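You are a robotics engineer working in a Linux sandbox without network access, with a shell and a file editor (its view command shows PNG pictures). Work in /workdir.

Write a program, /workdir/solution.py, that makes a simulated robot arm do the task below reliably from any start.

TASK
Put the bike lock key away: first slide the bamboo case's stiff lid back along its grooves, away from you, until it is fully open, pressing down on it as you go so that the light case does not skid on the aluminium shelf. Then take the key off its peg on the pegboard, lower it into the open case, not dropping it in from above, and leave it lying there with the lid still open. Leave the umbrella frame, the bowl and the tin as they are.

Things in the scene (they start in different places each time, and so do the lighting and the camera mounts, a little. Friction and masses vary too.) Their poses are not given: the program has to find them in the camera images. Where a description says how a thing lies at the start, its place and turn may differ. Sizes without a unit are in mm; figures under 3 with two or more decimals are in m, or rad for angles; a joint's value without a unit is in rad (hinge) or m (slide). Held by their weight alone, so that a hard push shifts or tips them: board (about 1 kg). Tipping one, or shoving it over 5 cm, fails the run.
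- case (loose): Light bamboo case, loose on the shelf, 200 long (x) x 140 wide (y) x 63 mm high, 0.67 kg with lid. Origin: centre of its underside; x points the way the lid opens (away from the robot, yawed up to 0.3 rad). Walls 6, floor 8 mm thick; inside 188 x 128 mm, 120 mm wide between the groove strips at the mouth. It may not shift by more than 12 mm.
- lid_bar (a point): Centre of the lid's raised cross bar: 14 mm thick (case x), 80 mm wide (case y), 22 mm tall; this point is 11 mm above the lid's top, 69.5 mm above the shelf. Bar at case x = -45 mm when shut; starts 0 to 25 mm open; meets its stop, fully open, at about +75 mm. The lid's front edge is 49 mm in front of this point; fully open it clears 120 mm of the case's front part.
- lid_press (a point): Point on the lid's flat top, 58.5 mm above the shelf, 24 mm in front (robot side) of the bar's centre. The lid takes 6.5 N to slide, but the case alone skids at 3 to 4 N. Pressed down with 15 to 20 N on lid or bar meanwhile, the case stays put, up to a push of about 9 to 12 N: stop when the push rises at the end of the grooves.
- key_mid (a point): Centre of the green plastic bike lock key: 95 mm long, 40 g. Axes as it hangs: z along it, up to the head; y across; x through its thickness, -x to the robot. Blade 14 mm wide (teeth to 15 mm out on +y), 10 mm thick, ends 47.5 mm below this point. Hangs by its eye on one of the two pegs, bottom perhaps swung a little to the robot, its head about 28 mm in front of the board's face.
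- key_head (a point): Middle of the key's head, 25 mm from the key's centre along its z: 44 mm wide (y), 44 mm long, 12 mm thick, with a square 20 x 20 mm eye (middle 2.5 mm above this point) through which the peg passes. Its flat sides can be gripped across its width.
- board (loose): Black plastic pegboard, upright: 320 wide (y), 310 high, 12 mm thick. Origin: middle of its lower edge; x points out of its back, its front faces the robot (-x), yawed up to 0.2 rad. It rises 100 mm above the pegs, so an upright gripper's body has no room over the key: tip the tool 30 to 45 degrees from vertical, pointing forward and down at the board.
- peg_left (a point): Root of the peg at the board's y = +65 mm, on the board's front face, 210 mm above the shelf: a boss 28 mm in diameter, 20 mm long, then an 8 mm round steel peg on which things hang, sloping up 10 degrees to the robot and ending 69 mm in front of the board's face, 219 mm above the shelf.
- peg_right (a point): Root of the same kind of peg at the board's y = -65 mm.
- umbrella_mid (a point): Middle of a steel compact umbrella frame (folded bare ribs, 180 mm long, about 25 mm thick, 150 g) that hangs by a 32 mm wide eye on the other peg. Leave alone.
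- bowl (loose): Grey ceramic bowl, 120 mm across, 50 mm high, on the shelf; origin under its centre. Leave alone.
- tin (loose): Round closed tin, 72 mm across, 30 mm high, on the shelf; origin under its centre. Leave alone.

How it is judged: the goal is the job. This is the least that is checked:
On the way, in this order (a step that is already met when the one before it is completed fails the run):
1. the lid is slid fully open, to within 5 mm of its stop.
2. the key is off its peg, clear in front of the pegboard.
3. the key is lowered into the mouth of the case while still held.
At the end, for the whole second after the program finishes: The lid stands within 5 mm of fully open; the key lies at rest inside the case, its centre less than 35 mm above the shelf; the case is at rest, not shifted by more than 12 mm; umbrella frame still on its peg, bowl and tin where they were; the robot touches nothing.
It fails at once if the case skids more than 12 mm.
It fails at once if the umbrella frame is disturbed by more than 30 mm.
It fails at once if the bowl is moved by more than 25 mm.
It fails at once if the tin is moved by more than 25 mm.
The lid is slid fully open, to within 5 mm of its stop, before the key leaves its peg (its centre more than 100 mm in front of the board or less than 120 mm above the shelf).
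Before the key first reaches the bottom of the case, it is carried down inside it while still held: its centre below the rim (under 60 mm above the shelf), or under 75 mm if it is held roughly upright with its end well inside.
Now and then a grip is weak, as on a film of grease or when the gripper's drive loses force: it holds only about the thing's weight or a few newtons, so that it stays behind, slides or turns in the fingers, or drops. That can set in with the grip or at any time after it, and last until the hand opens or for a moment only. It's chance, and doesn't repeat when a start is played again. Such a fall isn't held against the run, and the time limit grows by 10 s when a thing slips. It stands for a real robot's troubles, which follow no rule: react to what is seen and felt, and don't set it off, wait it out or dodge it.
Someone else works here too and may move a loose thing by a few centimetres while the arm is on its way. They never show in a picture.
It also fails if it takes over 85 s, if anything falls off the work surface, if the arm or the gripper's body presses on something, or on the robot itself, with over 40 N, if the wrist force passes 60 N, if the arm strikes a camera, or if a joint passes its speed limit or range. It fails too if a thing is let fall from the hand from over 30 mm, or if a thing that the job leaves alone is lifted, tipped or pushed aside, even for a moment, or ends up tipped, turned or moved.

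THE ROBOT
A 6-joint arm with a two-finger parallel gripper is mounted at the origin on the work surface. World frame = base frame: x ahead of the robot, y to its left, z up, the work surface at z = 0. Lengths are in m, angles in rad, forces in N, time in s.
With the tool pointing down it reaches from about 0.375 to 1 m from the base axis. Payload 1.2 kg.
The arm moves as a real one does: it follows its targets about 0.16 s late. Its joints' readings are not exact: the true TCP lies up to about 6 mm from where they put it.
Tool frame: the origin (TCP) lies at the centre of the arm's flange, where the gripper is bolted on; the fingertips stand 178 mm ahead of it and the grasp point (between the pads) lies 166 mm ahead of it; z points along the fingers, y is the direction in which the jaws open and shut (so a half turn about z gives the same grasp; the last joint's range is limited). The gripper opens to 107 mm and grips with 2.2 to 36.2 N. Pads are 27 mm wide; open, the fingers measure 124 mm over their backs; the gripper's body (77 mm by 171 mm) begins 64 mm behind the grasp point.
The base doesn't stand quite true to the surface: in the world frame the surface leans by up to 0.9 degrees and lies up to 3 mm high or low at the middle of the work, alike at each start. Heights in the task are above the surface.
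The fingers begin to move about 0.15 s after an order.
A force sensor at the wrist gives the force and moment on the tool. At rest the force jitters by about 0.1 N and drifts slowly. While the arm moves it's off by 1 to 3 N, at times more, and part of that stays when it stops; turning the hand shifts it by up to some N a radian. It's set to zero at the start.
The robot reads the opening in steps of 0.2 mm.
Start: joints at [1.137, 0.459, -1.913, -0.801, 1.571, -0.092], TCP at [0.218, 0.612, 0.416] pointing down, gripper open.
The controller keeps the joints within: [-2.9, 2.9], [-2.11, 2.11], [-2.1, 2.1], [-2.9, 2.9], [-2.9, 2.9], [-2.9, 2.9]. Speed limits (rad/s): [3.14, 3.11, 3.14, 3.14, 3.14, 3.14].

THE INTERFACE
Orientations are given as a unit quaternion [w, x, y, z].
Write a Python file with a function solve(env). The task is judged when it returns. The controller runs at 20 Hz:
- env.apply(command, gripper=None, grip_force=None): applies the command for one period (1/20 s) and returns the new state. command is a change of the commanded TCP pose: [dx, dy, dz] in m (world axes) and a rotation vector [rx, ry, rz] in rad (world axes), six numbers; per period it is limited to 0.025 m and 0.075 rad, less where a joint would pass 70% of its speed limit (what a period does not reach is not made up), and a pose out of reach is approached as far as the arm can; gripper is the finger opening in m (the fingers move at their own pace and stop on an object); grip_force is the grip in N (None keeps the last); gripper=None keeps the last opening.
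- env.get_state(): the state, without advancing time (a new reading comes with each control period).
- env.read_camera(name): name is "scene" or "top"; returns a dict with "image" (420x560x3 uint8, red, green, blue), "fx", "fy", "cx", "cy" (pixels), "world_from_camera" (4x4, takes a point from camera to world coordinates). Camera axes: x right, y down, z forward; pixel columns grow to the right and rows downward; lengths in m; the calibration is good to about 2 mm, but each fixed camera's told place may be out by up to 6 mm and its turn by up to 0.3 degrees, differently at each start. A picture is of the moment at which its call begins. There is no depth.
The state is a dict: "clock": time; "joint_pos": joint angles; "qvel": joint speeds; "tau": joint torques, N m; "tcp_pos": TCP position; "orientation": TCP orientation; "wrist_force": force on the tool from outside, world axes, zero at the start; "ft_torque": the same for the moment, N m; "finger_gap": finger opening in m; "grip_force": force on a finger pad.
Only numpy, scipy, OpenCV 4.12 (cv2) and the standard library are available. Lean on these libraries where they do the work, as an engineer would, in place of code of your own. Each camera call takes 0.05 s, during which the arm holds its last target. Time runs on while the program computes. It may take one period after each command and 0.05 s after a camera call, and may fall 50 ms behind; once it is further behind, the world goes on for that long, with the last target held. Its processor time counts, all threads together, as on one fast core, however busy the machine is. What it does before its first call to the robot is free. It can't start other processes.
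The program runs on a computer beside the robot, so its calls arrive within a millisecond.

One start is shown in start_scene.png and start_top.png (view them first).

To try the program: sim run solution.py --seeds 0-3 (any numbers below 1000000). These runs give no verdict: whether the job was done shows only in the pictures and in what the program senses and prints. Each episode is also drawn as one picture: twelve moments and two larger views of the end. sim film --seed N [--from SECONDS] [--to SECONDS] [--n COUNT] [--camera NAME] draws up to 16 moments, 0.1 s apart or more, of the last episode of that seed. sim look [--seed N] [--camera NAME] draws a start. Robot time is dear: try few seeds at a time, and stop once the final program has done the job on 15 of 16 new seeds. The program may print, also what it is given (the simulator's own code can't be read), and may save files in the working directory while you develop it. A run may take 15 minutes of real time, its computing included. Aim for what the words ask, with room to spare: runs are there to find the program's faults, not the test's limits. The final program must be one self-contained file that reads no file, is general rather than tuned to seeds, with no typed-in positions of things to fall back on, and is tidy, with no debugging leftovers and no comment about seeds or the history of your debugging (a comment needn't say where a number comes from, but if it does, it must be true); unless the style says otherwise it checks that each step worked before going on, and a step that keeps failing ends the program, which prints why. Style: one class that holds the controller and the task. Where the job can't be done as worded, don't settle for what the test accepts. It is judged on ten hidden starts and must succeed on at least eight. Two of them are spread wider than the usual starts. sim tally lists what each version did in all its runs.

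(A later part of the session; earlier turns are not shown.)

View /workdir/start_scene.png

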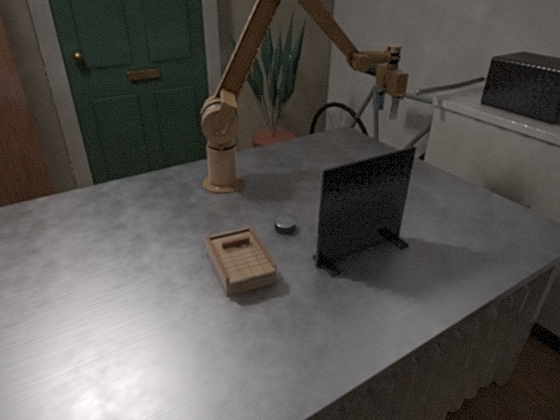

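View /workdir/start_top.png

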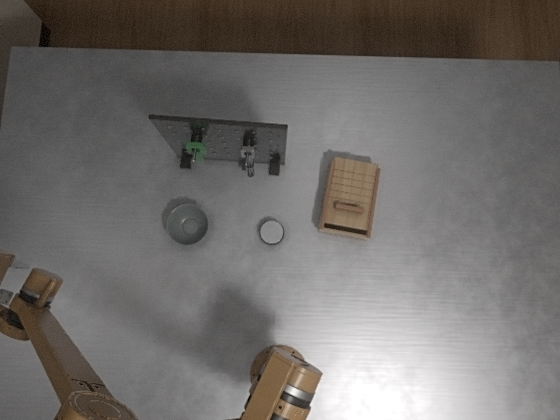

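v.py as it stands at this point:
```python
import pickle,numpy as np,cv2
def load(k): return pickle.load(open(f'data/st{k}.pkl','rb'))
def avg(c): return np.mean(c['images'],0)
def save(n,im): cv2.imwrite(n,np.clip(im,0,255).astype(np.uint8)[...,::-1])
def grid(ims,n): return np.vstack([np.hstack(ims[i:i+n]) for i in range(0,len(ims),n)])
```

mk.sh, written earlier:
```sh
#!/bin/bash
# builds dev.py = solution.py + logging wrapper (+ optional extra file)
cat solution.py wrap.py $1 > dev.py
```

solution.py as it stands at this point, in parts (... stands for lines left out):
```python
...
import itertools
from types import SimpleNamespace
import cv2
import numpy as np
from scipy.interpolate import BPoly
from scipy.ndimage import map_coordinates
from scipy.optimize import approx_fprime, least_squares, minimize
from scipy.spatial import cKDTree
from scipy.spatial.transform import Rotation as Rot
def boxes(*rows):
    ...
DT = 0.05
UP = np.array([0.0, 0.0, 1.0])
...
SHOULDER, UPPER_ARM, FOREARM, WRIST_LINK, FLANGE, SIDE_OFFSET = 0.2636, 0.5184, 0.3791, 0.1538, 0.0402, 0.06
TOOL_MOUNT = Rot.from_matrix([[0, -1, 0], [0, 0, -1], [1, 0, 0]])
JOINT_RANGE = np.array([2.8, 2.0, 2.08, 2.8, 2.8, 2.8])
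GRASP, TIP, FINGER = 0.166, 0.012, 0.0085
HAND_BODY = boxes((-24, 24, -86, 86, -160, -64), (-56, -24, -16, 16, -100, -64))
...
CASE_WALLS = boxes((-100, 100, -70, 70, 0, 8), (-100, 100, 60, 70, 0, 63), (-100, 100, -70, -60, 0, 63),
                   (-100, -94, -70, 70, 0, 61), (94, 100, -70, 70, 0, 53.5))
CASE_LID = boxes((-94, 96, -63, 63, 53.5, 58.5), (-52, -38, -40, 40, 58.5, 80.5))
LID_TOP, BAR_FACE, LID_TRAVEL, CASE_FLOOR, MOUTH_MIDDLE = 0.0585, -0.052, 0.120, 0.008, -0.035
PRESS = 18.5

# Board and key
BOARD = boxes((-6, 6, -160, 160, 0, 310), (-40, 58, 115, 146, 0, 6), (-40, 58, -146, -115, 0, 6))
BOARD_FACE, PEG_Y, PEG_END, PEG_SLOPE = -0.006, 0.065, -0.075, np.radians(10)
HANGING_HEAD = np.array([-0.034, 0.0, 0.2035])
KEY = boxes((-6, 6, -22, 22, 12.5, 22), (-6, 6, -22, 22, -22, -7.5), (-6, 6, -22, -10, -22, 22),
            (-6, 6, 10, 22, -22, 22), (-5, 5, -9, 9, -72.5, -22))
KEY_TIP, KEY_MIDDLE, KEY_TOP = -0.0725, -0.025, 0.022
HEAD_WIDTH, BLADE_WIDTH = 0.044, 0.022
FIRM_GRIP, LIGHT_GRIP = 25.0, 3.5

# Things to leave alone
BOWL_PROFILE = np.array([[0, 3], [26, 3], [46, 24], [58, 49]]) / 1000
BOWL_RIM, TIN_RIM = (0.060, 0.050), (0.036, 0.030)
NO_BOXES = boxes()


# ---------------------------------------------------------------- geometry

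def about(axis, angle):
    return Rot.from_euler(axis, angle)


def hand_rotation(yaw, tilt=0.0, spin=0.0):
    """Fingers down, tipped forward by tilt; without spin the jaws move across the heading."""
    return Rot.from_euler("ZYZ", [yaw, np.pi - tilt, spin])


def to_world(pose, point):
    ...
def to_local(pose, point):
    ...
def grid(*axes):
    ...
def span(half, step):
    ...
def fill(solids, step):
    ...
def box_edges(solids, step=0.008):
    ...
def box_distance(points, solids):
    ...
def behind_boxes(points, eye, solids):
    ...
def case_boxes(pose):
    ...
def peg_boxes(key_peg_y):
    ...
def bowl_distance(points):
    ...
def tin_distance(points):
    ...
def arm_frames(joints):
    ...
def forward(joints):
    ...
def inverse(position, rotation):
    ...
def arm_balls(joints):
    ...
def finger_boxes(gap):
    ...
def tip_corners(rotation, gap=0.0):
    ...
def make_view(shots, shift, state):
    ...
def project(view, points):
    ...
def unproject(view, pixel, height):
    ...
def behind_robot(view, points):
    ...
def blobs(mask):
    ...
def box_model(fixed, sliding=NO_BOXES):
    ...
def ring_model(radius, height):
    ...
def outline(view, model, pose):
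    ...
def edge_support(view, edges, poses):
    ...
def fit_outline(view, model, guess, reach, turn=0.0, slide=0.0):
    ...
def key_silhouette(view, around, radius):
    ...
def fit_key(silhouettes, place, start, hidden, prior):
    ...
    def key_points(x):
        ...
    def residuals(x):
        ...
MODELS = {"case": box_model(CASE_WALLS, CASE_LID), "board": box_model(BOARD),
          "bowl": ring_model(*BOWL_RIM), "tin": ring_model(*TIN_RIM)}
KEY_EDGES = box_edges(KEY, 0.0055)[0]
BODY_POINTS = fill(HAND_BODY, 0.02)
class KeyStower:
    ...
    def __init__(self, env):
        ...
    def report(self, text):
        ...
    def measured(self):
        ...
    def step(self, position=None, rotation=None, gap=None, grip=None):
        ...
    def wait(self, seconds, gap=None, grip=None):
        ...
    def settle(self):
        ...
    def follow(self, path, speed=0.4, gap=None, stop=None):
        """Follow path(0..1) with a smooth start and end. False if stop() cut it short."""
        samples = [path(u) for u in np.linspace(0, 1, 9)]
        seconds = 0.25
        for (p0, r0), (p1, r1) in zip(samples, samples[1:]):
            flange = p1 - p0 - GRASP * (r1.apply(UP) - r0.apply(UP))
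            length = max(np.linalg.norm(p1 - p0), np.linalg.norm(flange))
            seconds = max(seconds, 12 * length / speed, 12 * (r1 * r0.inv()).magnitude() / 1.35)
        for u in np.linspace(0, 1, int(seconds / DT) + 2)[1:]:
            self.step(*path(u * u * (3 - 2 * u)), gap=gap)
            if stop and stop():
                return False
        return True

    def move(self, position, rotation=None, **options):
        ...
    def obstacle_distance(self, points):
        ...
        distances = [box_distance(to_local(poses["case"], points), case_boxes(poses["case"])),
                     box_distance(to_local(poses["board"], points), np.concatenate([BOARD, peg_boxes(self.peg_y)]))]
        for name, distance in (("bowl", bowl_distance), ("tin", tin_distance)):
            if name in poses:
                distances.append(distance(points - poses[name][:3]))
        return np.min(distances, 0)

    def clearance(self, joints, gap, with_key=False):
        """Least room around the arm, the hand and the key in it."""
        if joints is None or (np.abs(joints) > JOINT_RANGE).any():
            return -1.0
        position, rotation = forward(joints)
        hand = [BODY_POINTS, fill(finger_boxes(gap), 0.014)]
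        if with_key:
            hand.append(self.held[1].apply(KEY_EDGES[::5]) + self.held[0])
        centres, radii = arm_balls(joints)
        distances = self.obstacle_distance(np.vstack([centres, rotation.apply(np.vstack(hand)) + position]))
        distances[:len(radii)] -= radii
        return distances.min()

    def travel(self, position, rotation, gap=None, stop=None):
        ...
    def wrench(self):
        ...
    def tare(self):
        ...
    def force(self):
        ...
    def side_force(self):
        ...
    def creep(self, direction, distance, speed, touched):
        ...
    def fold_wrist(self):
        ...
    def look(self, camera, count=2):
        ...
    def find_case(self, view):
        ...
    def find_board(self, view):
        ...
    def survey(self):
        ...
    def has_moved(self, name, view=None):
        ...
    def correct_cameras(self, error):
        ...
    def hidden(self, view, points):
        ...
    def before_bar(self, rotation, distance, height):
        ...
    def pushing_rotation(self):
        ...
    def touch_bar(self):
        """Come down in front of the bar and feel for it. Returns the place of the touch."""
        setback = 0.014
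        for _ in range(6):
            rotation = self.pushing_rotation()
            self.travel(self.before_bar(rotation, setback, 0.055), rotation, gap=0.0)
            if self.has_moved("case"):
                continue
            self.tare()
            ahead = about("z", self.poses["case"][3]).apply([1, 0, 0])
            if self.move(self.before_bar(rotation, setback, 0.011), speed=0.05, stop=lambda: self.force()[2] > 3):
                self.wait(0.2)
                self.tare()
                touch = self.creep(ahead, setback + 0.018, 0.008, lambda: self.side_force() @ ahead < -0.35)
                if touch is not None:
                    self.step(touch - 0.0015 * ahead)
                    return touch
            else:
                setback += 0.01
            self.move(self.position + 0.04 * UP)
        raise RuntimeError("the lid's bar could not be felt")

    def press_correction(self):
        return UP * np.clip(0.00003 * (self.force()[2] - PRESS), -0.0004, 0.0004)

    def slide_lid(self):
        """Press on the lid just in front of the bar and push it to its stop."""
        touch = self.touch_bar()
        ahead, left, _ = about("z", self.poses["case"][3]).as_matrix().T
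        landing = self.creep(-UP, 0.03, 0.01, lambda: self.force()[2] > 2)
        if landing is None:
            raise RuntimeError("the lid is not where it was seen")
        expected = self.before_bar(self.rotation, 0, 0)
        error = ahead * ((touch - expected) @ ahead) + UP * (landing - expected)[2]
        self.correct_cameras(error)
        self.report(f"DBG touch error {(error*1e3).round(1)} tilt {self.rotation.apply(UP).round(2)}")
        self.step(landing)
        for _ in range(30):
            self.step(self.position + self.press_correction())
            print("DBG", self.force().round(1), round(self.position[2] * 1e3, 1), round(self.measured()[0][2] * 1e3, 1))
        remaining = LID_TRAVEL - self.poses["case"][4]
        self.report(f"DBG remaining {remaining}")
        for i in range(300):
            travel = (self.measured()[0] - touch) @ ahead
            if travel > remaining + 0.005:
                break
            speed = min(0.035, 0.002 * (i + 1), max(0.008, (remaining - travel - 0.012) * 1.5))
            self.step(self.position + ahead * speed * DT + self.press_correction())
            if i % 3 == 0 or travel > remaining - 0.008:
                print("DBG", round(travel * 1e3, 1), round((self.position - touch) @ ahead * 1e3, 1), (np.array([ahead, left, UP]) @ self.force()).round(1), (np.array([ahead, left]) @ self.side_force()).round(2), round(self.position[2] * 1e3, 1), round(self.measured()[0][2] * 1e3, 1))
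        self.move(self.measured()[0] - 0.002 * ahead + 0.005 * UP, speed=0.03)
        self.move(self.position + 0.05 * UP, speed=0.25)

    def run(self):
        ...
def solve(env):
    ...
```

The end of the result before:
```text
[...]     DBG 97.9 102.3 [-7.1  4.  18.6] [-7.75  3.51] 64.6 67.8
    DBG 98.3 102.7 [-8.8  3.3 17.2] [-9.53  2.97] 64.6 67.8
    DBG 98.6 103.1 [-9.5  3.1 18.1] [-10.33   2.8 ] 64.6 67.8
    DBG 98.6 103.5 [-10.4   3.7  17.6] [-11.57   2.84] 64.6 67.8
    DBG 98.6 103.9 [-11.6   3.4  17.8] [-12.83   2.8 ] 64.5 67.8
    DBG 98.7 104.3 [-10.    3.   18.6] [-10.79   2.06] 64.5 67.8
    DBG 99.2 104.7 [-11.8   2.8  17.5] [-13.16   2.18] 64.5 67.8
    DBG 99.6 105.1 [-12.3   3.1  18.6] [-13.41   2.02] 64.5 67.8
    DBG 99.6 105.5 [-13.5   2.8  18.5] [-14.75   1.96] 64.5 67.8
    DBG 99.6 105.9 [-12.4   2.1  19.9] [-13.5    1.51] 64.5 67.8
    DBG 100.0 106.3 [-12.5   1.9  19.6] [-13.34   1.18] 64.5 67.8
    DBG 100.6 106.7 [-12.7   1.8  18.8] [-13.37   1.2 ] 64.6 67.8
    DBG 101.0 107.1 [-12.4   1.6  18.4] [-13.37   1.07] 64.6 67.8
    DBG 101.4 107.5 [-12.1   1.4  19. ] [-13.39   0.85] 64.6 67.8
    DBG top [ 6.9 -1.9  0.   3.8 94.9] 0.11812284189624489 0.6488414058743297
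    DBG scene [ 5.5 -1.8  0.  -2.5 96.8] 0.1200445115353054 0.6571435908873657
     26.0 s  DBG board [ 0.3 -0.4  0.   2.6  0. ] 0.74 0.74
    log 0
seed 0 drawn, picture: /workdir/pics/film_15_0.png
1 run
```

```bash
cd /workdir; cat > lg.py <<'E'
import sys,pickle,numpy as np
from scipy.spatial.transform import Rotation as R
np.set_printoptions(precision=2,suppress=True,linewidth=170)
log,pics=pickle.load(open(f'data/run{sys.argv[1]}.pkl','rb'))
a,b=float(sys.argv[2]),float(sys.argv[3]);n=int(sys.argv[4]) if len(sys.argv)>4 else 1
for s in [s for s in log if a<=s['clock']<=b][::n]:
    z=R.from_quat(s['orientation'],scalar_first=True).apply([0,0,1])
    print(round(s['clock'],2),((s['tcp_pos']+.166*z)*1e3).round(1),s['cmd'][:3]*1e3,s['wrist_force'].round(1),np.cross(s['ft_torque'],z)/.172,round(s['finger_gap']*1e3,1),round(s['grip_force'],1))
E
python3 lg.py 0 11 14.7
```

```text
11.02 [ 404.  -137.3  109.2] [ 0.    0.   -2.44] [ 0.1 -0.3  0.1] [-0.06  0.06 -0.  ] 0.4 0.0
11.07 [ 404.  -137.3  106.8] [ 0.    0.   -2.43] [ 0.2  0.2 -0.6] [-0.06  0.06 -0.  ] 0.4 0.0
11.12 [ 404.  -137.3  104.4] [ 0.    0.   -2.39] [-1.  -0.7 -0.5] [-0.05  0.04 -0.  ] 0.4 0.0
11.17 [ 403.9 -137.2  102. ] [ 0.    0.   -2.32] [-1.4  0.6 -0.6] [-0.07  0.05 -0.  ] 0.4 0.0
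11.22 [ 403.9 -137.2   99.6] [ 0.    0.   -2.23] [-1.2  0.8 -1.5] [-0.07  0.05 -0.  ] 0.4 0.0
11.27 [ 403.9 -137.2   97.3] [ 0.    0.   -2.11] [-0.8  0.1  0.3] [-0.13  0.05 -0.  ] 0.4 0.0
11.32 [ 403.9 -137.2   95. ] [ 0.    0.   -1.96] [-0.9 -0.6 -0.2] [-0.03  0.05  0.  ] 0.4 0.0
11.37 [ 403.9 -137.2   92.8] [ 0.    0.   -1.79] [-0.7 -0.3 -0.1] [-0.13  0.08  0.  ] 0.4 0.0
11.42 [ 403.9 -137.2   90.8] [ 0.    0.   -1.58] [-0.3 -1.  -1.2] [-0.07  0.08  0.  ] 0.4 0.0
11.47 [ 403.9 -137.2   88.9] [ 0.    0.   -1.36] [-0.5 -0.2 -1.3] [-0.12 -0.02 -0.  ] 0.4 0.0
11.52 [ 403.9 -137.2   87.2] [ 0.   0.  -1.1] [-0.4 -0.  -0.7] [-0.08  0.11  0.  ] 0.4 0.0
11.57 [ 403.9 -137.2   85.6] [ 0.    0.   -0.82] [-0.5  0.4 -0.3] [-0.04  0.13  0.  ] 0.4 0.0
11.62 [ 403.9 -137.2   84.3] [ 0.    0.   -0.51] [-0.7 -0.2 -0.1] [-0.07  0.15  0.  ] 0.4 0.0
11.67 [ 403.9 -137.2   83.3] [ 0.    0.   -0.18] [-0.4 -0.4  0.2] [-0.04  0.16  0.  ] 0.4 0.0
11.72 [ 403.9 -137.2   82.6] [0. 0. 0.] [-0.2 -0.2 -0.1] [-0.03  0.1   0.  ] 0.4 0.0
11.77 [ 403.9 -137.2   82.1] [0. 0. 0.] [-0.2 -0.3 -0.2] [-0.13  0.03 -0.  ] 0.4 0.0
11.82 [ 403.9 -137.2   81.9] [0. 0. 0.] [-0.1 -0.1 -0.4] [-0.01  0.08  0.  ] 0.4 0.0
11.87 [ 403.9 -137.3   81.8] [0. 0. 0.] [-0.4 -0.1 -0.1] [-0.02  0.06  0.  ] 0.4 0.0
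11.92 [ 404.  -137.3   81.7] [0. 0. 0.] [ 0.2 -0.  -0.2] [0.03 0.07 0.  ] 0.4 0.0
11.97 [ 404.  -137.3   81.7] [0. 0. 0.] [-0.   0.3 -0.3] [-0.06  0.08 -0.  ] 0.4 0.0
12.02 [ 404.  -137.3   81.7] [0. 0. 0.] [ 0.2  0.1 -0.4] [0.04 0.07 0.  ] 0.4 0.0
12.07 [ 404.  -137.3   81.7] [0. 0. 0.] [ 0.3 -0.2 -0.2] [0.01 0.16 0.  ] 0.4 0.0
12.12 [ 404.  -137.3   81.7] [ 0.38 -0.12  0.  ] [ 0.3  0.1 -0.4] [0.05 0.04 0.  ] 0.4 0.0
12.17 [ 404.  -137.3   81.7] [ 0.38 -0.12  0.  ] [-0.   0.  -0.4] [-0.03  0.07 -0.  ] 0.4 0.0
12.22 [ 404.  -137.3   81.6] [ 0.38 -0.12  0.  ] [-0.3  0.3 -0.2] [-0.06  0.07 -0.  ] 0.4 0.0
12.27 [ 404.1 -137.4   81.5] [ 0.38 -0.12  0.  ] [-0.5  0.1 -0.4] [-0.07  0.13 -0.  ] 0.4 0.0
12.32 [ 404.5 -137.5   81.5] [ 0.38 -0.12  0.  ] [-0.1  0.4 -0.4] [-0.11  0.09 -0.  ] 0.4 0.0
12.37 [ 404.9 -137.7   81.5] [ 0.38 -0.12  0.  ] [-0.2  0.5 -0.2] [-0.16  0.12 -0.  ] 0.4 0.0
12.42 [ 405.3 -137.9   81.5] [ 0.38 -0.12  0.  ] [-0.9  0.6 -0.4] [-0.14  0.06 -0.  ] 0.4 0.0
12.47 [ 405.7 -138.1   81.5] [ 0.38 -0.12  0.  ] [-0.5  0.8  0. ] [-0.03  0.07  0.  ] 0.4 0.0
12.52 [ 406.1 -138.2   81.5] [ 0.38 -0.12  0.  ] [ 0.   0.6 -0.4] [-0.09  0.09 -0.  ] 0.4 0.0
12.57 [ 406.5 -138.3   81.5] [ 0.38 -0.12  0.  ] [-0.1  0.9 -0.3] [-0.15  0.15 -0.  ] 0.4 0.0
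12.62 [ 406.9 -138.4   81.5] [ 0.38 -0.12  0.  ] [-0.2  0.4  0.2] [-0.07  0.08 -0.  ] 0.4 0.0
12.67 [ 407.3 -138.5   81.5] [ 0.38 -0.12  0.  ] [-0.7 -0.1 -0.3] [-0.01  0.06  0.  ] 0.4 0.0
12.72 [ 407.7 -138.6   81.5] [ 0.38 -0.12  0.  ] [-0.4  0.2 -0.5] [-0.05  0.09 -0.  ] 0.4 0.0
12.77 [ 408.1 -138.6   81.5] [ 0.38 -0.12  0.  ] [-0.3  0.2  0. ] [-0.02  0.17  0.  ] 0.4 0.0
12.82 [ 408.5 -138.7   81.6] [ 0.38 -0.12  0.  ] [-0.2  0.2 -0.5] [-0.08  0.18  0.  ] 0.4 0.0
12.87 [ 408.9 -138.8   81.6] [ 0.38 -0.12  0.  ] [-0.3  0.1 -0.1] [-0.05  0.11  0.  ] 0.4 0.0
12.92 [ 409.2 -138.9   81.6] [ 0.38 -0.12  0.  ] [-1.8  0.2 -0.8] [-1.73  0.39 -0.  ] 0.4 0.8
12.97 [ 409.2 -138.9   81.6] [-2.62  0.79  0.08] [-2.  -0.  -0.1] [-2.16  0.26  0.  ] 0.4 1.0
13.02 [ 409.2 -138.9   81.6] [ 0.   0.  -0.5] [-0.7 -0.4  0.4] [-0.95 -0.14  0.  ] 0.4 0.4
13.07 [ 409.1 -138.8   81.3] [ 0.   0.  -0.5] [ 0.4  0.3 -0. ] [0.02 0.08 0.  ] 0.4 0.0
13.12 [ 408.8 -138.6   80.9] [ 0.   0.  -0.5] [-0.4  0.4  0. ] [-0.1   0.11  0.  ] 0.4 0.0
13.17 [ 408.4 -138.4   80.7] [ 0.   0.  -0.5] [-0.5  0.3  0.2] [-0.08  0.14  0.  ] 0.4 0.0
13.22 [ 408.3 -138.4   80.5] [ 0.   0.  -0.5] [-0.4  0.   0.1] [-0.08  0.04 -0.  ] 0.4 0.0
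13.27 [ 408.3 -138.3   80.3] [ 0.   0.  -0.5] [-0.6  0.2 -0.3] [-0.09  0.07 -0.  ] 0.4 0.0
13.32 [ 408.3 -138.3   79.9] [ 0.   0.  -0.5] [-0.2 -0.4 -0.1] [-0.05  0.01 -0.  ] 0.4 0.0
13.37 [ 408.2 -138.3   79.5] [ 0.   0.  -0.5] [-0.5  0.2 -0.1] [-0.16  0.06 -0.  ] 0.4 0.0
13.42 [ 408.1 -138.4   78.9] [ 0.   0.  -0.5] [-0.5  0.5  0. ] [-0.11  0.11 -0.  ] 0.4 0.0
13.47 [ 408.1 -138.4   78.3] [ 0.   0.  -0.5] [-0.9  0.5  0. ] [-0.16  0.16 -0.  ] 0.4 0.0
13.52 [ 408.  -138.4   77.8] [ 0.   0.  -0.5] [-0.7  0.9  0.1] [-0.13  0.16 -0.  ] 0.4 0.0
13.57 [ 407.9 -138.4   77.2] [ 0.   0.  -0.5] [-0.8  0.4 -0.3] [-0.06  0.02 -0.  ] 0.4 0.0
13.62 [ 407.9 -138.4   76.7] [ 0.   0.  -0.5] [-0.4  0.3 -0.5] [-0.09  0.04 -0.  ] 0.4 0.0
13.67 [ 407.9 -138.4   76.1] [ 0.   0.  -0.5] [-0.1  0.  -0.3] [-0.1   0.09 -0.  ] 0.4 0.0
13.72 [ 407.9 -138.4   75.6] [ 0.   0.  -0.5] [-0.5  0.3 -0.4] [-0.12 -0.01 -0.  ] 0.4 0.0
13.77 [ 407.8 -138.5   75.1] [ 0.   0.  -0.5] [-0.3  0.1  0.3] [-0.02  0.05  0.  ] 0.4 0.0
13.82 [ 407.8 -138.5   74.6] [ 0.   0.  -0.5] [-0.2 -0.2 -0.2] [-0.09  0.05 -0.  ] 0.4 0.0
13.87 [ 407.8 -138.5   74.1] [ 0.   0.  -0.5] [-0.6  0.2  0.2] [-0.13  0.1  -0.  ] 0.4 0.0
13.92 [ 407.8 -138.5   73.6] [ 0.   0.  -0.5] [-0.8 -0.  -0.1] [-0.12  0.09 -0.  ] 0.4 0.0
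13.97 [ 407.8 -138.5   73.1] [ 0.   0.  -0.5] [-1.   0.2  0.5] [-0.2   0.09 -0.  ] 0.4 0.0
14.02 [ 407.8 -138.5   72.6] [ 0.   0.  -0.5] [-0.6  0.3  0.2] [-0.07  0.2   0.  ] 0.4 0.0
14.07 [ 407.8 -138.5   72.1] [ 0.   0.  -0.5] [-0.3  0.7  0.2] [-0.1   0.18 -0.  ] 0.4 0.0
14.12 [ 407.8 -138.5   71.6] [ 0.   0.  -0.5] [-0.1 -0.   0.2] [-0.08  0.13 -0.  ] 0.4 0.0
14.17 [ 407.8 -138.5   71.1] [ 0.   0.  -0.5] [-0.4  0.6  0.3] [-0.1   0.15 -0.  ] 0.4 0.0
14.22 [ 407.8 -138.5   70.6] [ 0.   0.  -0.5] [-0.3  0.  -0.1] [-0.16  0.1  -0.  ] 0.4 0.0
14.27 [ 407.8 -138.5   70.1] [ 0.   0.  -0.5] [-0.7 -0.3 -0. ] [-0.1   0.09 -0.  ] 0.4 0.0
14.32 [ 407.8 -138.5   69.6] [ 0.   0.  -0.5] [-0.6  0.3  0.2] [-0.02  0.1   0.  ] 0.4 0.0
14.37 [ 407.8 -138.5   69.1] [ 0.   0.  -0.5] [-0.5  0.2 -0. ] [-0.13  0.16 -0.  ] 0.4 0.0
14.42 [ 407.8 -138.5   68.8] [ 0.   0.  -0.5] [ 2.8 -1.   8. ] [ 2.92 -1.49 -0.  ] 0.4 4.0
14.47 [ 407.8 -138.5   68.8] [0.01 0.02 1.73] [ 2.  -1.  10.4] [ 2.19 -1.11 -0.  ] 0.4 5.2
14.52 [ 407.8 -138.5   68.8] [ 0.    0.   -0.24] [ 1.9 -0.9 10. ] [ 2.34 -1.13 -0.  ] 0.4 5.1
14.57 [ 407.8 -138.5   68.8] [ 0.    0.   -0.25] [ 2.2 -1.1  9.9] [ 2.39 -1.2  -0.  ] 0.4 4.8
14.62 [ 407.8 -138.5   68.8] [ 0.    0.   -0.25] [ 2.2 -1.   9.5] [ 2.34 -1.12 -0.  ] 0.4 4.8
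14.67 [ 407.8 -138.5   68.8] [ 0.    0.   -0.26] [ 2.1 -1.2  9.6] [ 2.33 -1.18 -0.  ] 0.4 4.8
```

```bash
cd /workdir; python3 - <<'E'
s=open('solution.py').read()
a=s.index('    def slide_lid(self)');b=s.index('def solve')
s=s[:a]+'''    def press_on_lid(self):
        """Land on the lid at the bar and press. Returns where the bar was touched."""
        touch = self.touch_bar()
        landing = self.creep(-UP, 0.03, 0.012, lambda: self.force()[2] > 2.5)
        if landing is None:
            raise RuntimeError("the lid is not where it was seen")
        ahead = heading(self.poses["case"][3])
        expected = self.before_bar(self.rotation, 0, 0)
        self.report(f"DBG touch error {(touch - expected) @ ahead*1e3:.1f} {(landing - expected)[2]*1e3:.1f} tilt {self.rotation.apply(UP).round(2)}")
        self.correct_cameras(ahead * ((touch - expected) @ ahead) + UP * (landing - expected)[2])
        self.step(landing - 0.001 * UP)
        for count in range(60):
            self.step(self.position + self.press_correction())
            if count > 5 and abs(self.force()[2] - PRESS) < 1.5:
                return touch
        raise RuntimeError("could not press on the lid")

    def slide_lid(self):
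        """Push the bar, pressing down all the while, until the push rises at the stop."""
        touch = self.press_on_lid()
        case = self.poses["case"]
        ahead, left = heading(case[3]), heading(case[3] + np.pi / 2)
        length, pushes, slid = LID_TRAVEL - case[4], [], 0.0
        for count in range(400):
            slid = (self.measured()[0] - touch) @ ahead
            push = -self.side_force() @ ahead / abs(self.rotation.apply(UP)[2]) ** 2
            rise = push - np.median(pushes[-12:]) if len(pushes) > 5 else 0
            if rise > (1.2 if slid > length - 0.015 else 2.5) or -self.force() @ ahead > 12 or slid > length + 0.008:
                break
            if slid > 0.003:
                pushes.append(push)
            speed = min(0.035, 0.002 * (count + 1), max(0.008, 1.5 * (length - slid - 0.010)))
            give = left * np.clip(0.00004 * self.force() @ left, -0.0002, 0.0002)
            self.step(self.position + ahead * speed * DT + give + self.press_correction())
        self.report(f"DBG slid {slid*1e3:.1f} of {length*1e3:.1f} push {np.round(pushes[::12],1)} {push:.1f} F {self.force().round(1)}")
        self.step(self.position + ahead * ((self.measured()[0] - self.position) @ ahead))
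        self.wait(0.15)
        self.move(self.measured()[0] + 0.004 * UP - 0.001 * ahead, speed=0.04)
        self.move(self.position + 0.06 * UP - 0.005 * ahead, speed=0.25)
        case[4] += slid

    def lid_is_open(self):
        """Measure the case and its lid afresh, with the arm out of the cameras' way."""
        case, bias = self.poses["case"], self.scene_bias["case"]
        fits = []
        for camera, offset in (("top", 0), ("scene", bias)):
            pose, support = fit_outline(self.look(camera), MODELS["case"], case + offset, 0.008, 0, 0.015)
            self.report(f"DBG {camera} {((pose-offset-case)*1e3).round(1)} {pose[4]*1e3:.1f} {support:.2f}")
            if support > 0.45:
                fits.append(pose - offset)
        if not fits:
            if self.has_moved("case"):
                return self.lid_is_open()
            raise RuntimeError("the case is not to be seen")
        case[:] = np.mean(fits, 0)
        self.report(f"the lid is {1000 * case[4]:.0f} mm open")
        return case[4] > LID_TRAVEL - 0.004

    def open_lid(self):
        for _ in range(3):
            self.slide_lid()
            self.stand_before_peg(HANGING_HEAD[0])
            if self.lid_is_open():
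                return
        raise RuntimeError("the lid will not open fully")

    # ------------------------------------------------------------ the key on its peg

    def on_peg(self, x):
        """Middle of the key's head if it hung at this board x."""
        rise = np.tan(PEG_SLOPE) * (HANGING_HEAD[0] - x)
        return to_world(self.poses["board"], [x, self.peg_y, HANGING_HEAD[2] + rise])

    def tipped_hand(self, positions, tilts):
        """The first of these tilts towards the board with which all positions are in reach."""
        for tilt in np.radians(tilts):
            rotation = hand_rotation(self.poses["board"][3], tilt)
            if all(inverse(position, rotation) is not None for position in positions):
                return rotation
        raise RuntimeError("the key's peg is out of reach")

    def peg_rotation(self, x):
        return self.tipped_hand([self.on_peg(x), self.on_peg(OFF_PEG) + 0.006 * UP], (40, 35, 30, 27))

    def stand_before_peg(self, x):
        self.travel(self.on_peg(OFF_PEG), self.peg_rotation(x), gap=PEG_GAP)

    def grip_slipped(self):
        return self.state["finger_gap"] < 0.006

    def take_from_peg(self, x):
        """Grip the hanging key by its head and draw it off. False if it did not come along."""
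        for _ in range(4):
            if np.linalg.norm(self.position - self.on_peg(OFF_PEG)) > 0.003:
                self.stand_before_peg(x)
            if not self.has_moved("board"):
                break
        yaw = self.poses["board"][3]
        ahead, left = heading(yaw), heading(yaw + np.pi / 2)
        standoff, target = self.position, self.on_peg(x) - 0.004 * ahead

        def give():
            sideways = self.side_force() @ left
            return left * np.clip(0.0006 * sideways, -0.001, 0.001) * (abs(sideways) > 0.25)

        def back_out():
            self.step(self.measured()[0], gap=PEG_GAP)
            self.wait(0.4)
            self.move(standoff, speed=0.1)
            return False

        self.tare()
        if not self.move(target, speed=0.06, stop=lambda: np.linalg.norm(self.side_force()) > 0.8):
            self.report("the fingers touched something on their way to the key")
            if (target - self.measured()[0]) @ ahead > 0.012:
                return back_out()
            self.step(self.measured()[0] - 0.008 * ahead)
        self.wait(0.2)
        self.tare()
        for gap in np.arange(PEG_GAP - 0.008, HEAD_WIDTH - 0.012, -0.0014):
            self.step(self.position + give(), gap=gap, grip=8.0)
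            self.report(f"DBG close {self.state['finger_gap']*1e3:.1f} {self.side_force().round(2)} {(self.position-target)@left*1e3:.1f} {self.state['grip_force']:.1f}") if abs(self.side_force()).max()>.3 else None
        for _ in range(6):
            self.step(self.position + give(), gap=0.0, grip=FIRM_GRIP)
        width = self.state["finger_gap"]
        self.report(f"DBG width {width*1e3:.1f} side {self.side_force().round(2)} F {self.force().round(1)} grip {self.state['grip_force']:.1f}")
        if abs(width - HEAD_WIDTH) > 0.005:
            self.report("the fingers did not close on the key's head")
            return back_out()
        back = self.rotation.inv()
        self.held = back.apply(0.004 * ahead), back * Rot.from_euler("ZY", [yaw, HANGING_SWING])

        self.move(self.position + 0.0045 * UP, speed=0.03)
        along_peg = self.on_peg(OFF_PEG + 0.004) - self.on_peg(x)
        count = int(np.linalg.norm(along_peg) / (0.035 * DT))
        peak=0
        for share in np.diff(smooth(np.linspace(0, 1, count + 1))):
            self.step(self.position + share * along_peg + give())
            peak=max(peak,np.linalg.norm(self.side_force()))
            if self.state["finger_gap"] < width - 0.004 or np.linalg.norm(self.side_force()) > 2.0:
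                self.report(f"the key did not come off its peg DBG {self.state['finger_gap']} {self.side_force()}")
                self.held = None
                return back_out()
        self.report(f"DBG off peg, peak {peak:.2f}")
        clear = self.position - 0.025 * ahead
        self.move(clear, self.tipped_hand([clear], (27, 20, 12, 5)), speed=0.2)
        return True

    # ------------------------------------------------------------ a key that got away

    def locate_key(self):
        """Look from the side. Returns the key's board x if it hangs, or else its pose."""
        self.travel(*forward(self.lookout), gap=PEG_GAP)
        top, scene = self.look("top", 3), self.look("scene", 3)
        for name in ("case", "board"):
            self.has_moved(name, scene)
        floor = self.poses["case"][2]
        for name in ("bowl", "tin"):
            guess = np.r_[to_world(self.poses["board"], [-0.14, -0.07, 0])[:2], floor, 0, 0]
            self.poses[name], support = fit_outline(top, MODELS[name], guess, 0.26)
            self.report(f"DBG {name} {self.poses[name].round(3)} {support:.2f}")
        area, centroid = max(blobs(top.green), key=lambda blob: blob[0], default=(0, None))
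        if area < 20:
            return None, None
        ray = np.array([unproject(top, centroid, z) for z in np.arange(0.1, floor + 0.005, -0.002)])
        spot = ray[np.argmax(np.append(self.obstacle_distance(ray[:-1]) < 0.006, True))]
        from_above = [key_silhouette(top, spot, 0.1)]

        def hanging(x):
            return (self.on_peg(HANGING_HEAD[0] - 0.004 * x[0]) + 0.002 * x[1] * heading(yaw + np.pi / 2),
                    Rot.from_euler("ZY", [yaw + 0.05 * x[2], HANGING_SWING + 0.05 * x[3]]))

        def lying(x):
            rotation = Rot.from_euler("ZYZ", 0.05 * x[3:] + [0, np.pi / 2, 0])
            return spot + 0.002 * x[:3] - rotation.apply(UP) * KEY_MIDDLE, rotation

        def resting(x, points):
            depth = np.minimum(self.obstacle_distance(points[::3]), points[::3, 2] - floor)
            return np.r_[500 * np.minimum(depth + 0.001, 0), np.sqrt(400 * abs(points[:, 2].mean() - floor)), 0.1 * x[4:]]

        yaw = self.poses["board"][3]
        hang_cost, hang = np.inf, None
        if np.linalg.norm(project(top, self.on_peg(-0.05)) - centroid) < 20:
            hang_cost, hang = fit_key(from_above, hanging, np.zeros(4), self.hidden,
                                      lambda x, _: np.r_[0.5 * x[1:], 5 * (x[0] - np.clip(x[0], -1, 10))])
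        across, down = np.linalg.eigh(np.cov(from_above[0].border.T))[1][:, 1]
        axis = unproject(top, centroid + [across, down], spot[2]) - spot
        starts = [np.r_[0, 0, 2, (np.arctan2(axis[1], axis[0]) + turn) / 0.05, 0, 0] for turn in (0, np.pi)]
        cost, best = min((fit_key(from_above, lying, x, self.hidden, resting) for x in starts), key=lambda fit: fit[0])
        self.report(f"DBG hang {hang_cost:.0f} {hang} lie {cost:.0f} {best.round(1)} {lying(best)[0].round(3)} area {area}")
        if hang_cost < cost:
            return HANGING_HEAD[0] - 0.004 * max(hang[0], 0), None
        from_side = key_silhouette(scene, spot, 0.08)
        if from_side.area > 25:
            cost, best = fit_key(from_above + [from_side], lying, best, self.hidden, resting)
            self.report(f"DBG both {cost:.0f} {best.round(1)} {lying(best)[0].round(3)} area {from_side.area}")
        return None, lying(best)

    def plan_pick(self, head, attitude):
        """The plainest grip on a lying key that has room: place, rotation and opening."""
        axis = attitude.apply(UP)
        yaw = np.arctan2(axis[1], axis[0])
        options = []
        for (along, width), tilt, skew, turn in itertools.product(
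                ((0.0, HEAD_WIDTH), (-0.040, BLADE_WIDTH), (-0.056, BLADE_WIDTH)),
                (0, 0.3, -0.3, 0.55, -0.55, 0.8, -0.8), (0, 0.25, -0.25, 0.5, -0.5), (0, np.pi)):
            rotation = hand_rotation(yaw + skew + turn, tilt)
            corners = tip_corners(rotation)
            lowest = corners[corners[:, 2] < corners[:, 2].min() + 1e-4].mean(0)
            position = head + along * axis - lowest * [0.6, 0.6, 1] - 0.004 * UP
            gap = width * np.cos(skew) + (0.044 if along == 0 else 0.027) * abs(np.sin(skew)) + 0.022
            options.append((abs(tilt) + 2 * abs(skew) - 10 * along, position, rotation, gap))
        best = None
        for awkward, position, rotation, gap in sorted(options, key=lambda option: option[0]):
            if best and 0.012 - 0.003 * awkward < best[0]:
                break
            joints = inverse(position, rotation)
            room = self.clearance(joints, gap, margin=0.008)
            if room > 0.001:
                lifted = (inverse(position + share * self.way_out(rotation), rotation) for share in (0.33, 0.66, 1))
                room = min(room, *(self.clearance(joints, gap, margin=0.008) for joints in lifted))
            merit = min(room, 0.012) - 0.003 * awkward
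            if room > 0.001 and (best is None or merit > best[0]):
                best = merit, position, rotation, gap
                self.report(f"DBG pick room {room:.3f} awk {awkward:.2f} {position.round(3)} {rotation.apply(UP).round(2)} gap {gap:.3f}")
        if best is None:
            raise RuntimeError("the key lies where the hand cannot get at it")
        return best[1:]

    @staticmethod
    def way_out(rotation):
        """From a grip on the shelf to a place above it, partly back along the fingers."""
        return 0.1 * UP - 0.04 * rotation.apply(UP) * [1, 1, 0]

    def pick_up(self, head, attitude):
        """Pick a lying key up. False if it is not in the hand afterwards."""
        position, rotation, gap = self.plan_pick(head, attitude)
        above = position + self.way_out(rotation)
        self.travel(above, rotation, gap=gap)
        self.tare()

        def touched():
            return self.force()[2] > 2.5 or np.linalg.norm(self.side_force()) > 0.7

        landed = None
        if self.move(position + 0.12 * (above - position), speed=0.1, stop=touched):
            landed = self.creep(-self.way_out(rotation) / 0.1, 0.017, 0.015, touched)
        else:
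            landed = self.measured()[0]
        if landed is not None:
            self.step(landed + 0.001 * UP)
        self.report(f"DBG landed {None if landed is None else ((landed-position)*1e3).round(1)}")
        if self.position[2] < position[2] + 0.008:
            for opening in np.linspace(gap, 0, 14):
                self.step(gap=opening, grip=8.0)
            self.wait(0.4, grip=FIRM_GRIP)
            if not self.grip_slipped():
                across = rotation.apply([0, 1, 0])
                across *= np.sign(across @ attitude.apply([0, 1, 0]))
                squared = Rot.align_vectors([across], [attitude.apply([0, 1, 0])])[0]
                offset = rotation.inv().apply(squared.apply(head - self.position)) * [1, 0, 1]
                self.held = offset, rotation.inv() * squared * attitude
        if self.held is None:
            self.wait(0.3, gap=gap)
        self.report(f"DBG picked gap {self.state['finger_gap']*1e3:.1f}")
        self.move(above, speed=0.15)
        return self.held is not None and not self.grip_slipped()

    # ------------------------------------------------------------ laying the key down

    def key_in_world(self):
        return self.position + self.rotation.apply(self.held[0]), self.rotation * self.held[1]

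    def see_key_in_hand(self):
        """Measure how the key sits between the fingers. False if it is not there."""
        view = self.look("scene", 3)
        head, attitude = self.key_in_world()
        silhouette = key_silhouette(view, self.position, 0.09)
        if self.grip_slipped() or silhouette.area < 25:
            return not self.grip_slipped()
        jaws = self.rotation.apply([0, 1, 0])

        def place(x):
            turn = Rot.from_rotvec(0.05 * x[3] * jaws)
            return (self.position + turn.apply(head - self.position) + self.rotation.apply(0.002 * x[:3]),
                    turn * attitude)

        fits = [fit_key([silhouette], place, np.array([0, 0, 0, turn]), behind_robot,
                        lambda x, _: x * [0.7, 0.7, 0.7, 0.1]) for turn in (0.0, -12.0, 12.0)]
        cost, best = min(fits, key=lambda fit: fit[0])
        self.report(f"DBG in hand {best.round(1)} cost {[round(f[0]) for f in fits]} area {silhouette.area}")
        head, attitude = place(best * [1, 0, 1, 1])
        self.held = self.rotation.inv().apply(head - self.position), self.rotation.inv() * attitude
        return True

    def plan_laying(self):
        """Hand rotation, and hand positions for first contact and for the key lying flat."""
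        case, gap = self.poses["case"], self.state["finger_gap"] + RELEASE
        floor = to_world(case, [MOUTH_MIDDLE, 0, CASE_FLOOR])
        plans = []
        for turn, tilt in itertools.product((0.6, 0.3, 0, -0.6, 1.0, -1.0, 1.57, -1.57, 2.3, -2.3), (0, 0.25, 0.45, -0.25, -0.45)):
            rotation = hand_rotation(case[3] + turn, tilt)
            head, axis = rotation.apply(self.held[0]), (rotation * self.held[1]).apply(UP)
            ahead = heading(case[3] + turn)
            flat = ahead if axis @ ahead > -0.3 else -ahead
            lay = Rot.align_vectors([flat], [axis])[0]
            lower_end = head + axis * (KEY_TIP if axis[2] > 0 else KEY_TOP)
            final = floor - lay.apply(head + KEY_MIDDLE * axis)
            contact = final + lay.apply(lower_end) - lower_end + 0.005 * UP
            final[2] = floor[2] - tip_corners(rotation)[:, 2].min() + 0.002
            contact[2] = max(contact[2], final[2])
            plans.append((1.5 * lay.magnitude() + abs(tilt) + 0.5 * abs(turn - 0.6), rotation, contact, final))
        for _, rotation, contact, final in sorted(plans, key=lambda plan: plan[0]):
            way = (final + 0.012 * UP, contact + 0.012 * UP, contact + HOVER * UP, final + HOVER * UP)
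            if all(self.clearance(inverse(position, rotation), gap) > 0.007 for position in way):
                return rotation, contact, final
        raise RuntimeError("there is no room to lay the key in the case")

    def lay_key(self):
        """Carry the key down to the case's floor and let it turn flat. False if it was lost."""
        for _ in range(5):
            rotation, contact, final = self.plan_laying()
            if not self.travel(contact + HOVER * UP, rotation, stop=self.grip_slipped):
                return False
            moved = self.has_moved("case")
            if not self.see_key_in_hand():
                return False
            planned, contact, final = self.plan_laying()
            if moved or (planned * rotation.inv()).magnitude() > 0.1:
                continue
            self.move(contact + 0.075 * UP, speed=0.2)
            self.wait(0.1)
            self.tare()
            pushes = [0.0, 0.0]

            def touched():
                pushes.append(self.force()[2])
                return np.mean(pushes[-3:]) > 1.5 or np.linalg.norm(self.side_force()) > 0.5 or self.grip_slipped()

            if self.move(contact + 0.012 * UP, speed=0.08, stop=touched):
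                self.creep(-UP, min(0.024, contact[2] - final[2] + 0.010), 0.018, touched)
            landing = self.measured()[0]
            self.report(f"DBG contact {((landing-contact)*1e3).round(1)} final {((final-contact)*1e3).round(1)} F {self.force().round(1)} {self.side_force().round(2)}")
            self.step(landing)
            if self.grip_slipped():
                self.move(contact + HOVER * UP, speed=0.2)
                return False
            if landing[2] < contact[2] + 0.018:
                self.turn_flat(final)
                return True
            self.report("the key met something above the case's floor")
            self.move(contact + HOVER * UP, speed=0.2)
        raise RuntimeError("the key will not go into the case")

    def turn_flat(self, final):
        """With a light grip, swing the hand down about the key's resting end, and let go."""
        self.wait(0.25, grip=LIGHT_GRIP)
        start = self.position
        drop, sweep = max(start[2] - final[2], 0), (final - start) * [1, 1, 0]
        self.follow(lambda u: (start + sweep * (u + 0.7 * u * (1 - u)) - drop * UP * (u - 0.7 * u * (1 - u)), self.rotation),
                    speed=0.05, stop=lambda: np.linalg.norm(self.force()) > 8)
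        self.report(f"DBG flat {((self.position-final)*1e3).round(1)} F {self.force().round(1)} gap {self.state['finger_gap']*1e3:.1f}")
        self.wait(0.2)
        self.wait(0.5, gap=self.state["finger_gap"] + RELEASE)
        self.held = None
        self.move(self.position + 0.02 * UP, speed=0.06)
        self.move(self.position + (HOVER - 0.02) * UP, speed=0.25)

    def in_case(self, head, attitude):
        x, y, z = to_local(self.poses["case"], head + KEY_MIDDLE * attitude.apply(UP))
        return abs(x) < 0.094 and abs(y) < 0.064 and z < 0.033

    # ------------------------------------------------------------ the task

    def run(self):
        self.fold_wrist()
        self.survey()
        self.open_lid()
        peg_x, lying = HANGING_HEAD[0], None
        for _ in range(4):
            holding = self.pick_up(*lying) if lying else self.take_from_peg(peg_x)
            laid = holding and self.lay_key()
            if not laid:
                self.report("the key is not in the hand")
            self.held = None
            peg_x, lying = self.locate_key()
            if peg_x is None and lying is None:
                raise RuntimeError("the key is not to be seen")
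            if laid and lying and self.in_case(*lying):
                if not self.lid_is_open():
                    raise RuntimeError("the key is in the case, but the lid is no longer fully open")
                self.report("the key lies in the open case")
                return
        raise RuntimeError("the key keeps getting away")


'''+s[b:]
s=s.replace('''def hand_rotation(''','''def heading(yaw):
    return np.array([np.cos(yaw), np.sin(yaw), 0.0])


def smooth(u):
    return u * u * (3 - 2 * u)


def hand_rotation(''').replace("path(u * u * (3 - 2 * u))","path(smooth(u))")
s=s.replace('''ahead = about("z", self.poses["case"][3]).apply([1, 0, 0])''','''ahead = heading(self.poses["case"][3])''')
s=s.replace("BOARD_FACE, PEG_Y, PEG_END, PEG_SLOPE = -0.006, 0.065, -0.075, np.radians(10)","PEG_Y, PEG_SLOPE, HANGING_SWING = 0.065, np.radians(10), 0.08\nOFF_PEG = -0.102  # board x at which the key and the fingers are past the peg's end")
s=s.replace("FIRM_GRIP, LIGHT_GRIP = 25.0, 3.5","FIRM_GRIP, LIGHT_GRIP = 25.0, 3.5\nPEG_GAP, RELEASE, HOVER = 0.080, 0.010, 0.095")
s=s.replace("def clearance(self, joints, gap, with_key=False):","def clearance(self, joints, gap, with_key=False, margin=0.0):")
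s=s.replace("distances[:len(radii)] -= radii\n","distances[:len(radii)] -= radii + margin\n")
open('solution.py','w').write(s)
E
./mk.sh; sim run dev.py --seeds 0
```

```text
seed 0: ran (45.12 s, 1.62 s of it while the program computed)
  peaks (forces smoothed over 0.04 s; joint_speed as a share of its limit): {'wrist_N': 23.09, 'joint_speed': 0.37}
  printed:
      5.0 s  case at [ 0.453 -0.152  0.    -0.299  0.023], board at [ 0.625  0.26  -0.     0.007  0.   ]
      9.9 s  DBG case [-0.5  0.5  0.  -2.4  0. ] 0.64 0.64
     14.2 s  DBG touch error -8.4 -1.7 tilt [ 0. -0. -1.]
     20.1 s  DBG slid 98.6 of 96.7 push [7.7 7.8 7.8 7.8 7.6 7.7 7.7 7.7] 9.8 F [-8.   2.8 17.2]
     24.3 s  DBG top [ 1.6  0.2  0.   4.6 -1.1] 120.7 0.65
     24.3 s  DBG scene [ 1.2 -0.   0.  -0.5 -0.5] 121.3 0.66
     24.3 s  the lid is 121 mm open
     24.3 s  DBG board [ 0.1 -0.3  0.   1.9  0. ] 0.74 0.74
     28.7 s  DBG width 43.9 side [-0.02  0.05 -0.02] F [0.3 0.  0.1] grip 25.0
     30.8 s  DBG off peg, peak 0.35
     32.9 s  DBG case [ 1.2 -1.   0.  -2.4  0. ] 0.65 0.65
     36.0 s  DBG contact [-0.1  0.  -2.3] final [ 23.2   7.3 -45.2] F [1.5 0.6 4. ] [ 1.45 -0.3   0.  ]
     38.4 s  DBG flat [0. 0. 0.] F [0.  0.2 0.9] gap 43.9
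     42.9 s  DBG case [ 1.2 -0.5  0.  -4.2  0. ] 0.67 0.67
     42.9 s  DBG board [0. 0. 0. 0. 0.] 0.75 0.75
     42.9 s  DBG bowl [ 0.399  0.192 -0.002 -0.02   0.   ] 0.65
     42.9 s  DBG tin [ 0.398  0.065 -0.002  0.014  0.   ] 0.70
     42.9 s  DBG hang inf None lie 52 [-3.9 -0.4  4.9  4.1  7.3  5.4] [ 0.437 -0.131  0.013] area 293
     42.9 s  DBG both 264 [-5.8 -2.2  1.7  4.6  2.3  5.6] [ 0.434 -0.134  0.013] area 35
     42.9 s  DBG top [-1.4  0.5  0.  -0.7  1.2] 122.2 0.65
     42.9 s  DBG scene [ 0.9 -0.5  0.  -3.9  0.4] 121.4 0.66
     42.9 s  the lid is 122 mm open
     42.9 s  the key lies in the open case
    log 1
seed 0 drawn, picture: /workdir/pics/film_16_0.png
1 run
```

View /workdir/pics/film_16_0.png

```bash
cd /workdir; cat > sh.py <<'E'
import sys,pickle,numpy as np,cv2
from solution import *
from v import save,grid as G
log,pics=pickle.load(open(f'data/run{sys.argv[1]}.pkl','rb'))
groups=[]
for n,s,c in pics:
    if groups and groups[-1][0]==n and groups[-1][1]['clock']==s['clock']: groups[-1][2].append(c)
    else: groups.append((n,s,[c]))
print([(i,g[0],round(g[1]['clock'],1)) for i,g in enumerate(groups)])
out=[]
for a in sys.argv[2:]:
    i,x,y,z=a.split(',');n,s,c=groups[int(i)];v=make_view(c,np.zeros(3),s)
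    u=project(v,np.array([x,y,z],float));h=50;f=6
    M=np.array([[f,0,-f*(u[0]-h)],[0,f,-f*(u[1]-h)]])
    im=cv2.warpAffine(v.image*1.5,M,(600,600),flags=cv2.INTER_CUBIC);m=cv2.warpAffine(v.green.astype(np.uint8),M,(600,600),flags=cv2.INTER_NEAREST)
    im[m>cv2.erode(m,None)]=(255,0,0);out.append(im)
while len(out)%3: out.append(out[0]*0)
save('z.png',G(out,3))
E
python3 sh.py 1 6,.43,-.14,.1 -4,.43,-.14,.02 -3,.43,-.14,.02
```

View /workdir/z.png

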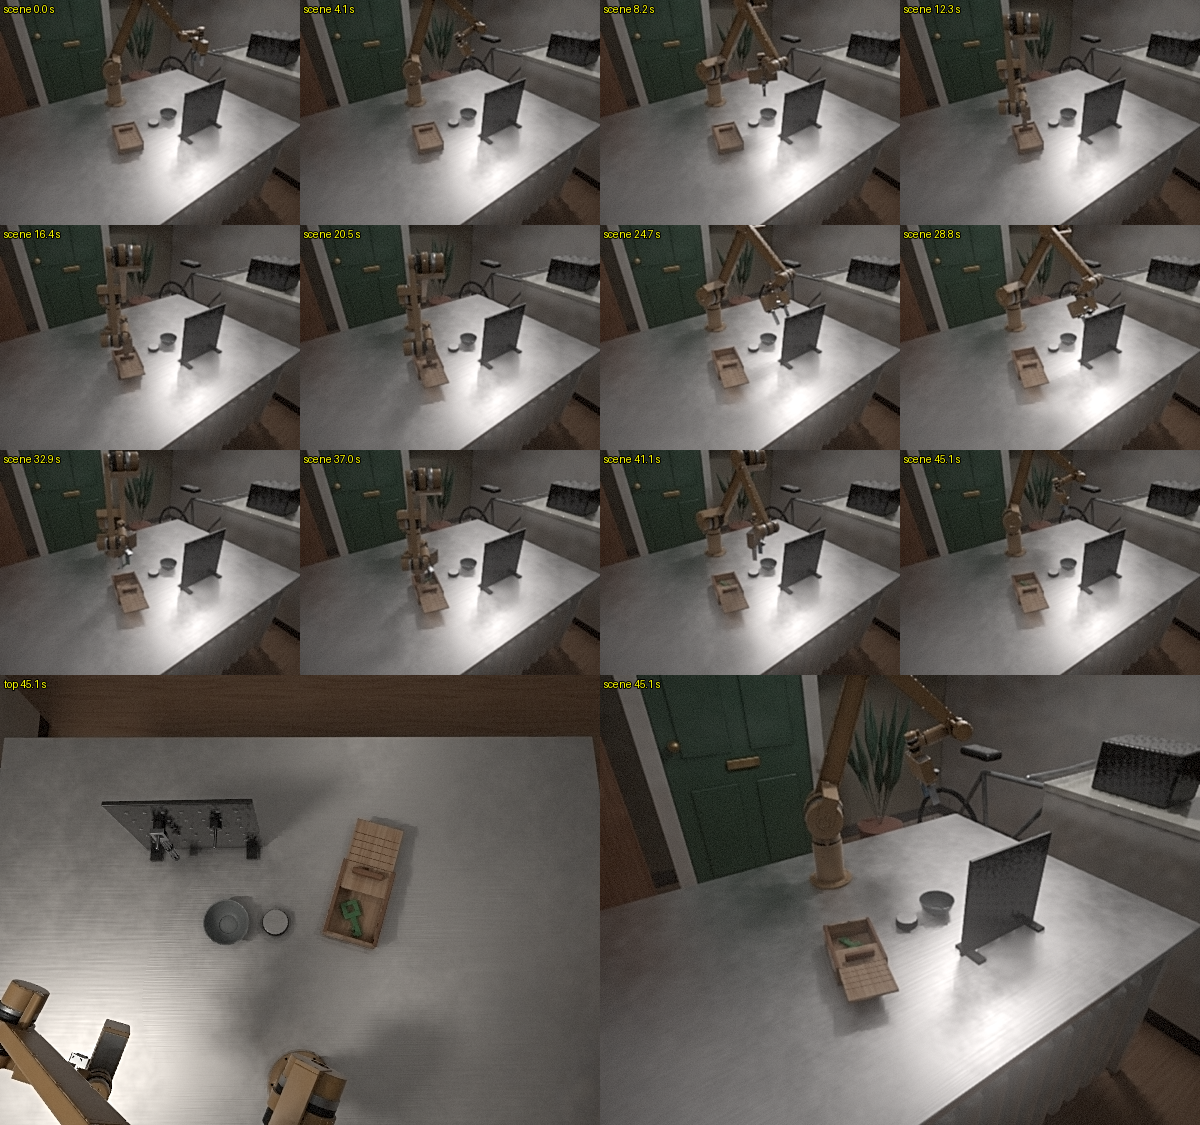

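```text
[(0, 'top', 5.0), (1, 'scene', 5.0), (2, 'scene', 9.9), (3, 'top', 24.3), (4, 'scene', 24.3), (5, 'scene', 32.9), (6, 'top', 42.9), (7, 'scene', 42.9), (8, 'top', 42.9), (9, 'scene', 42.9)]
```

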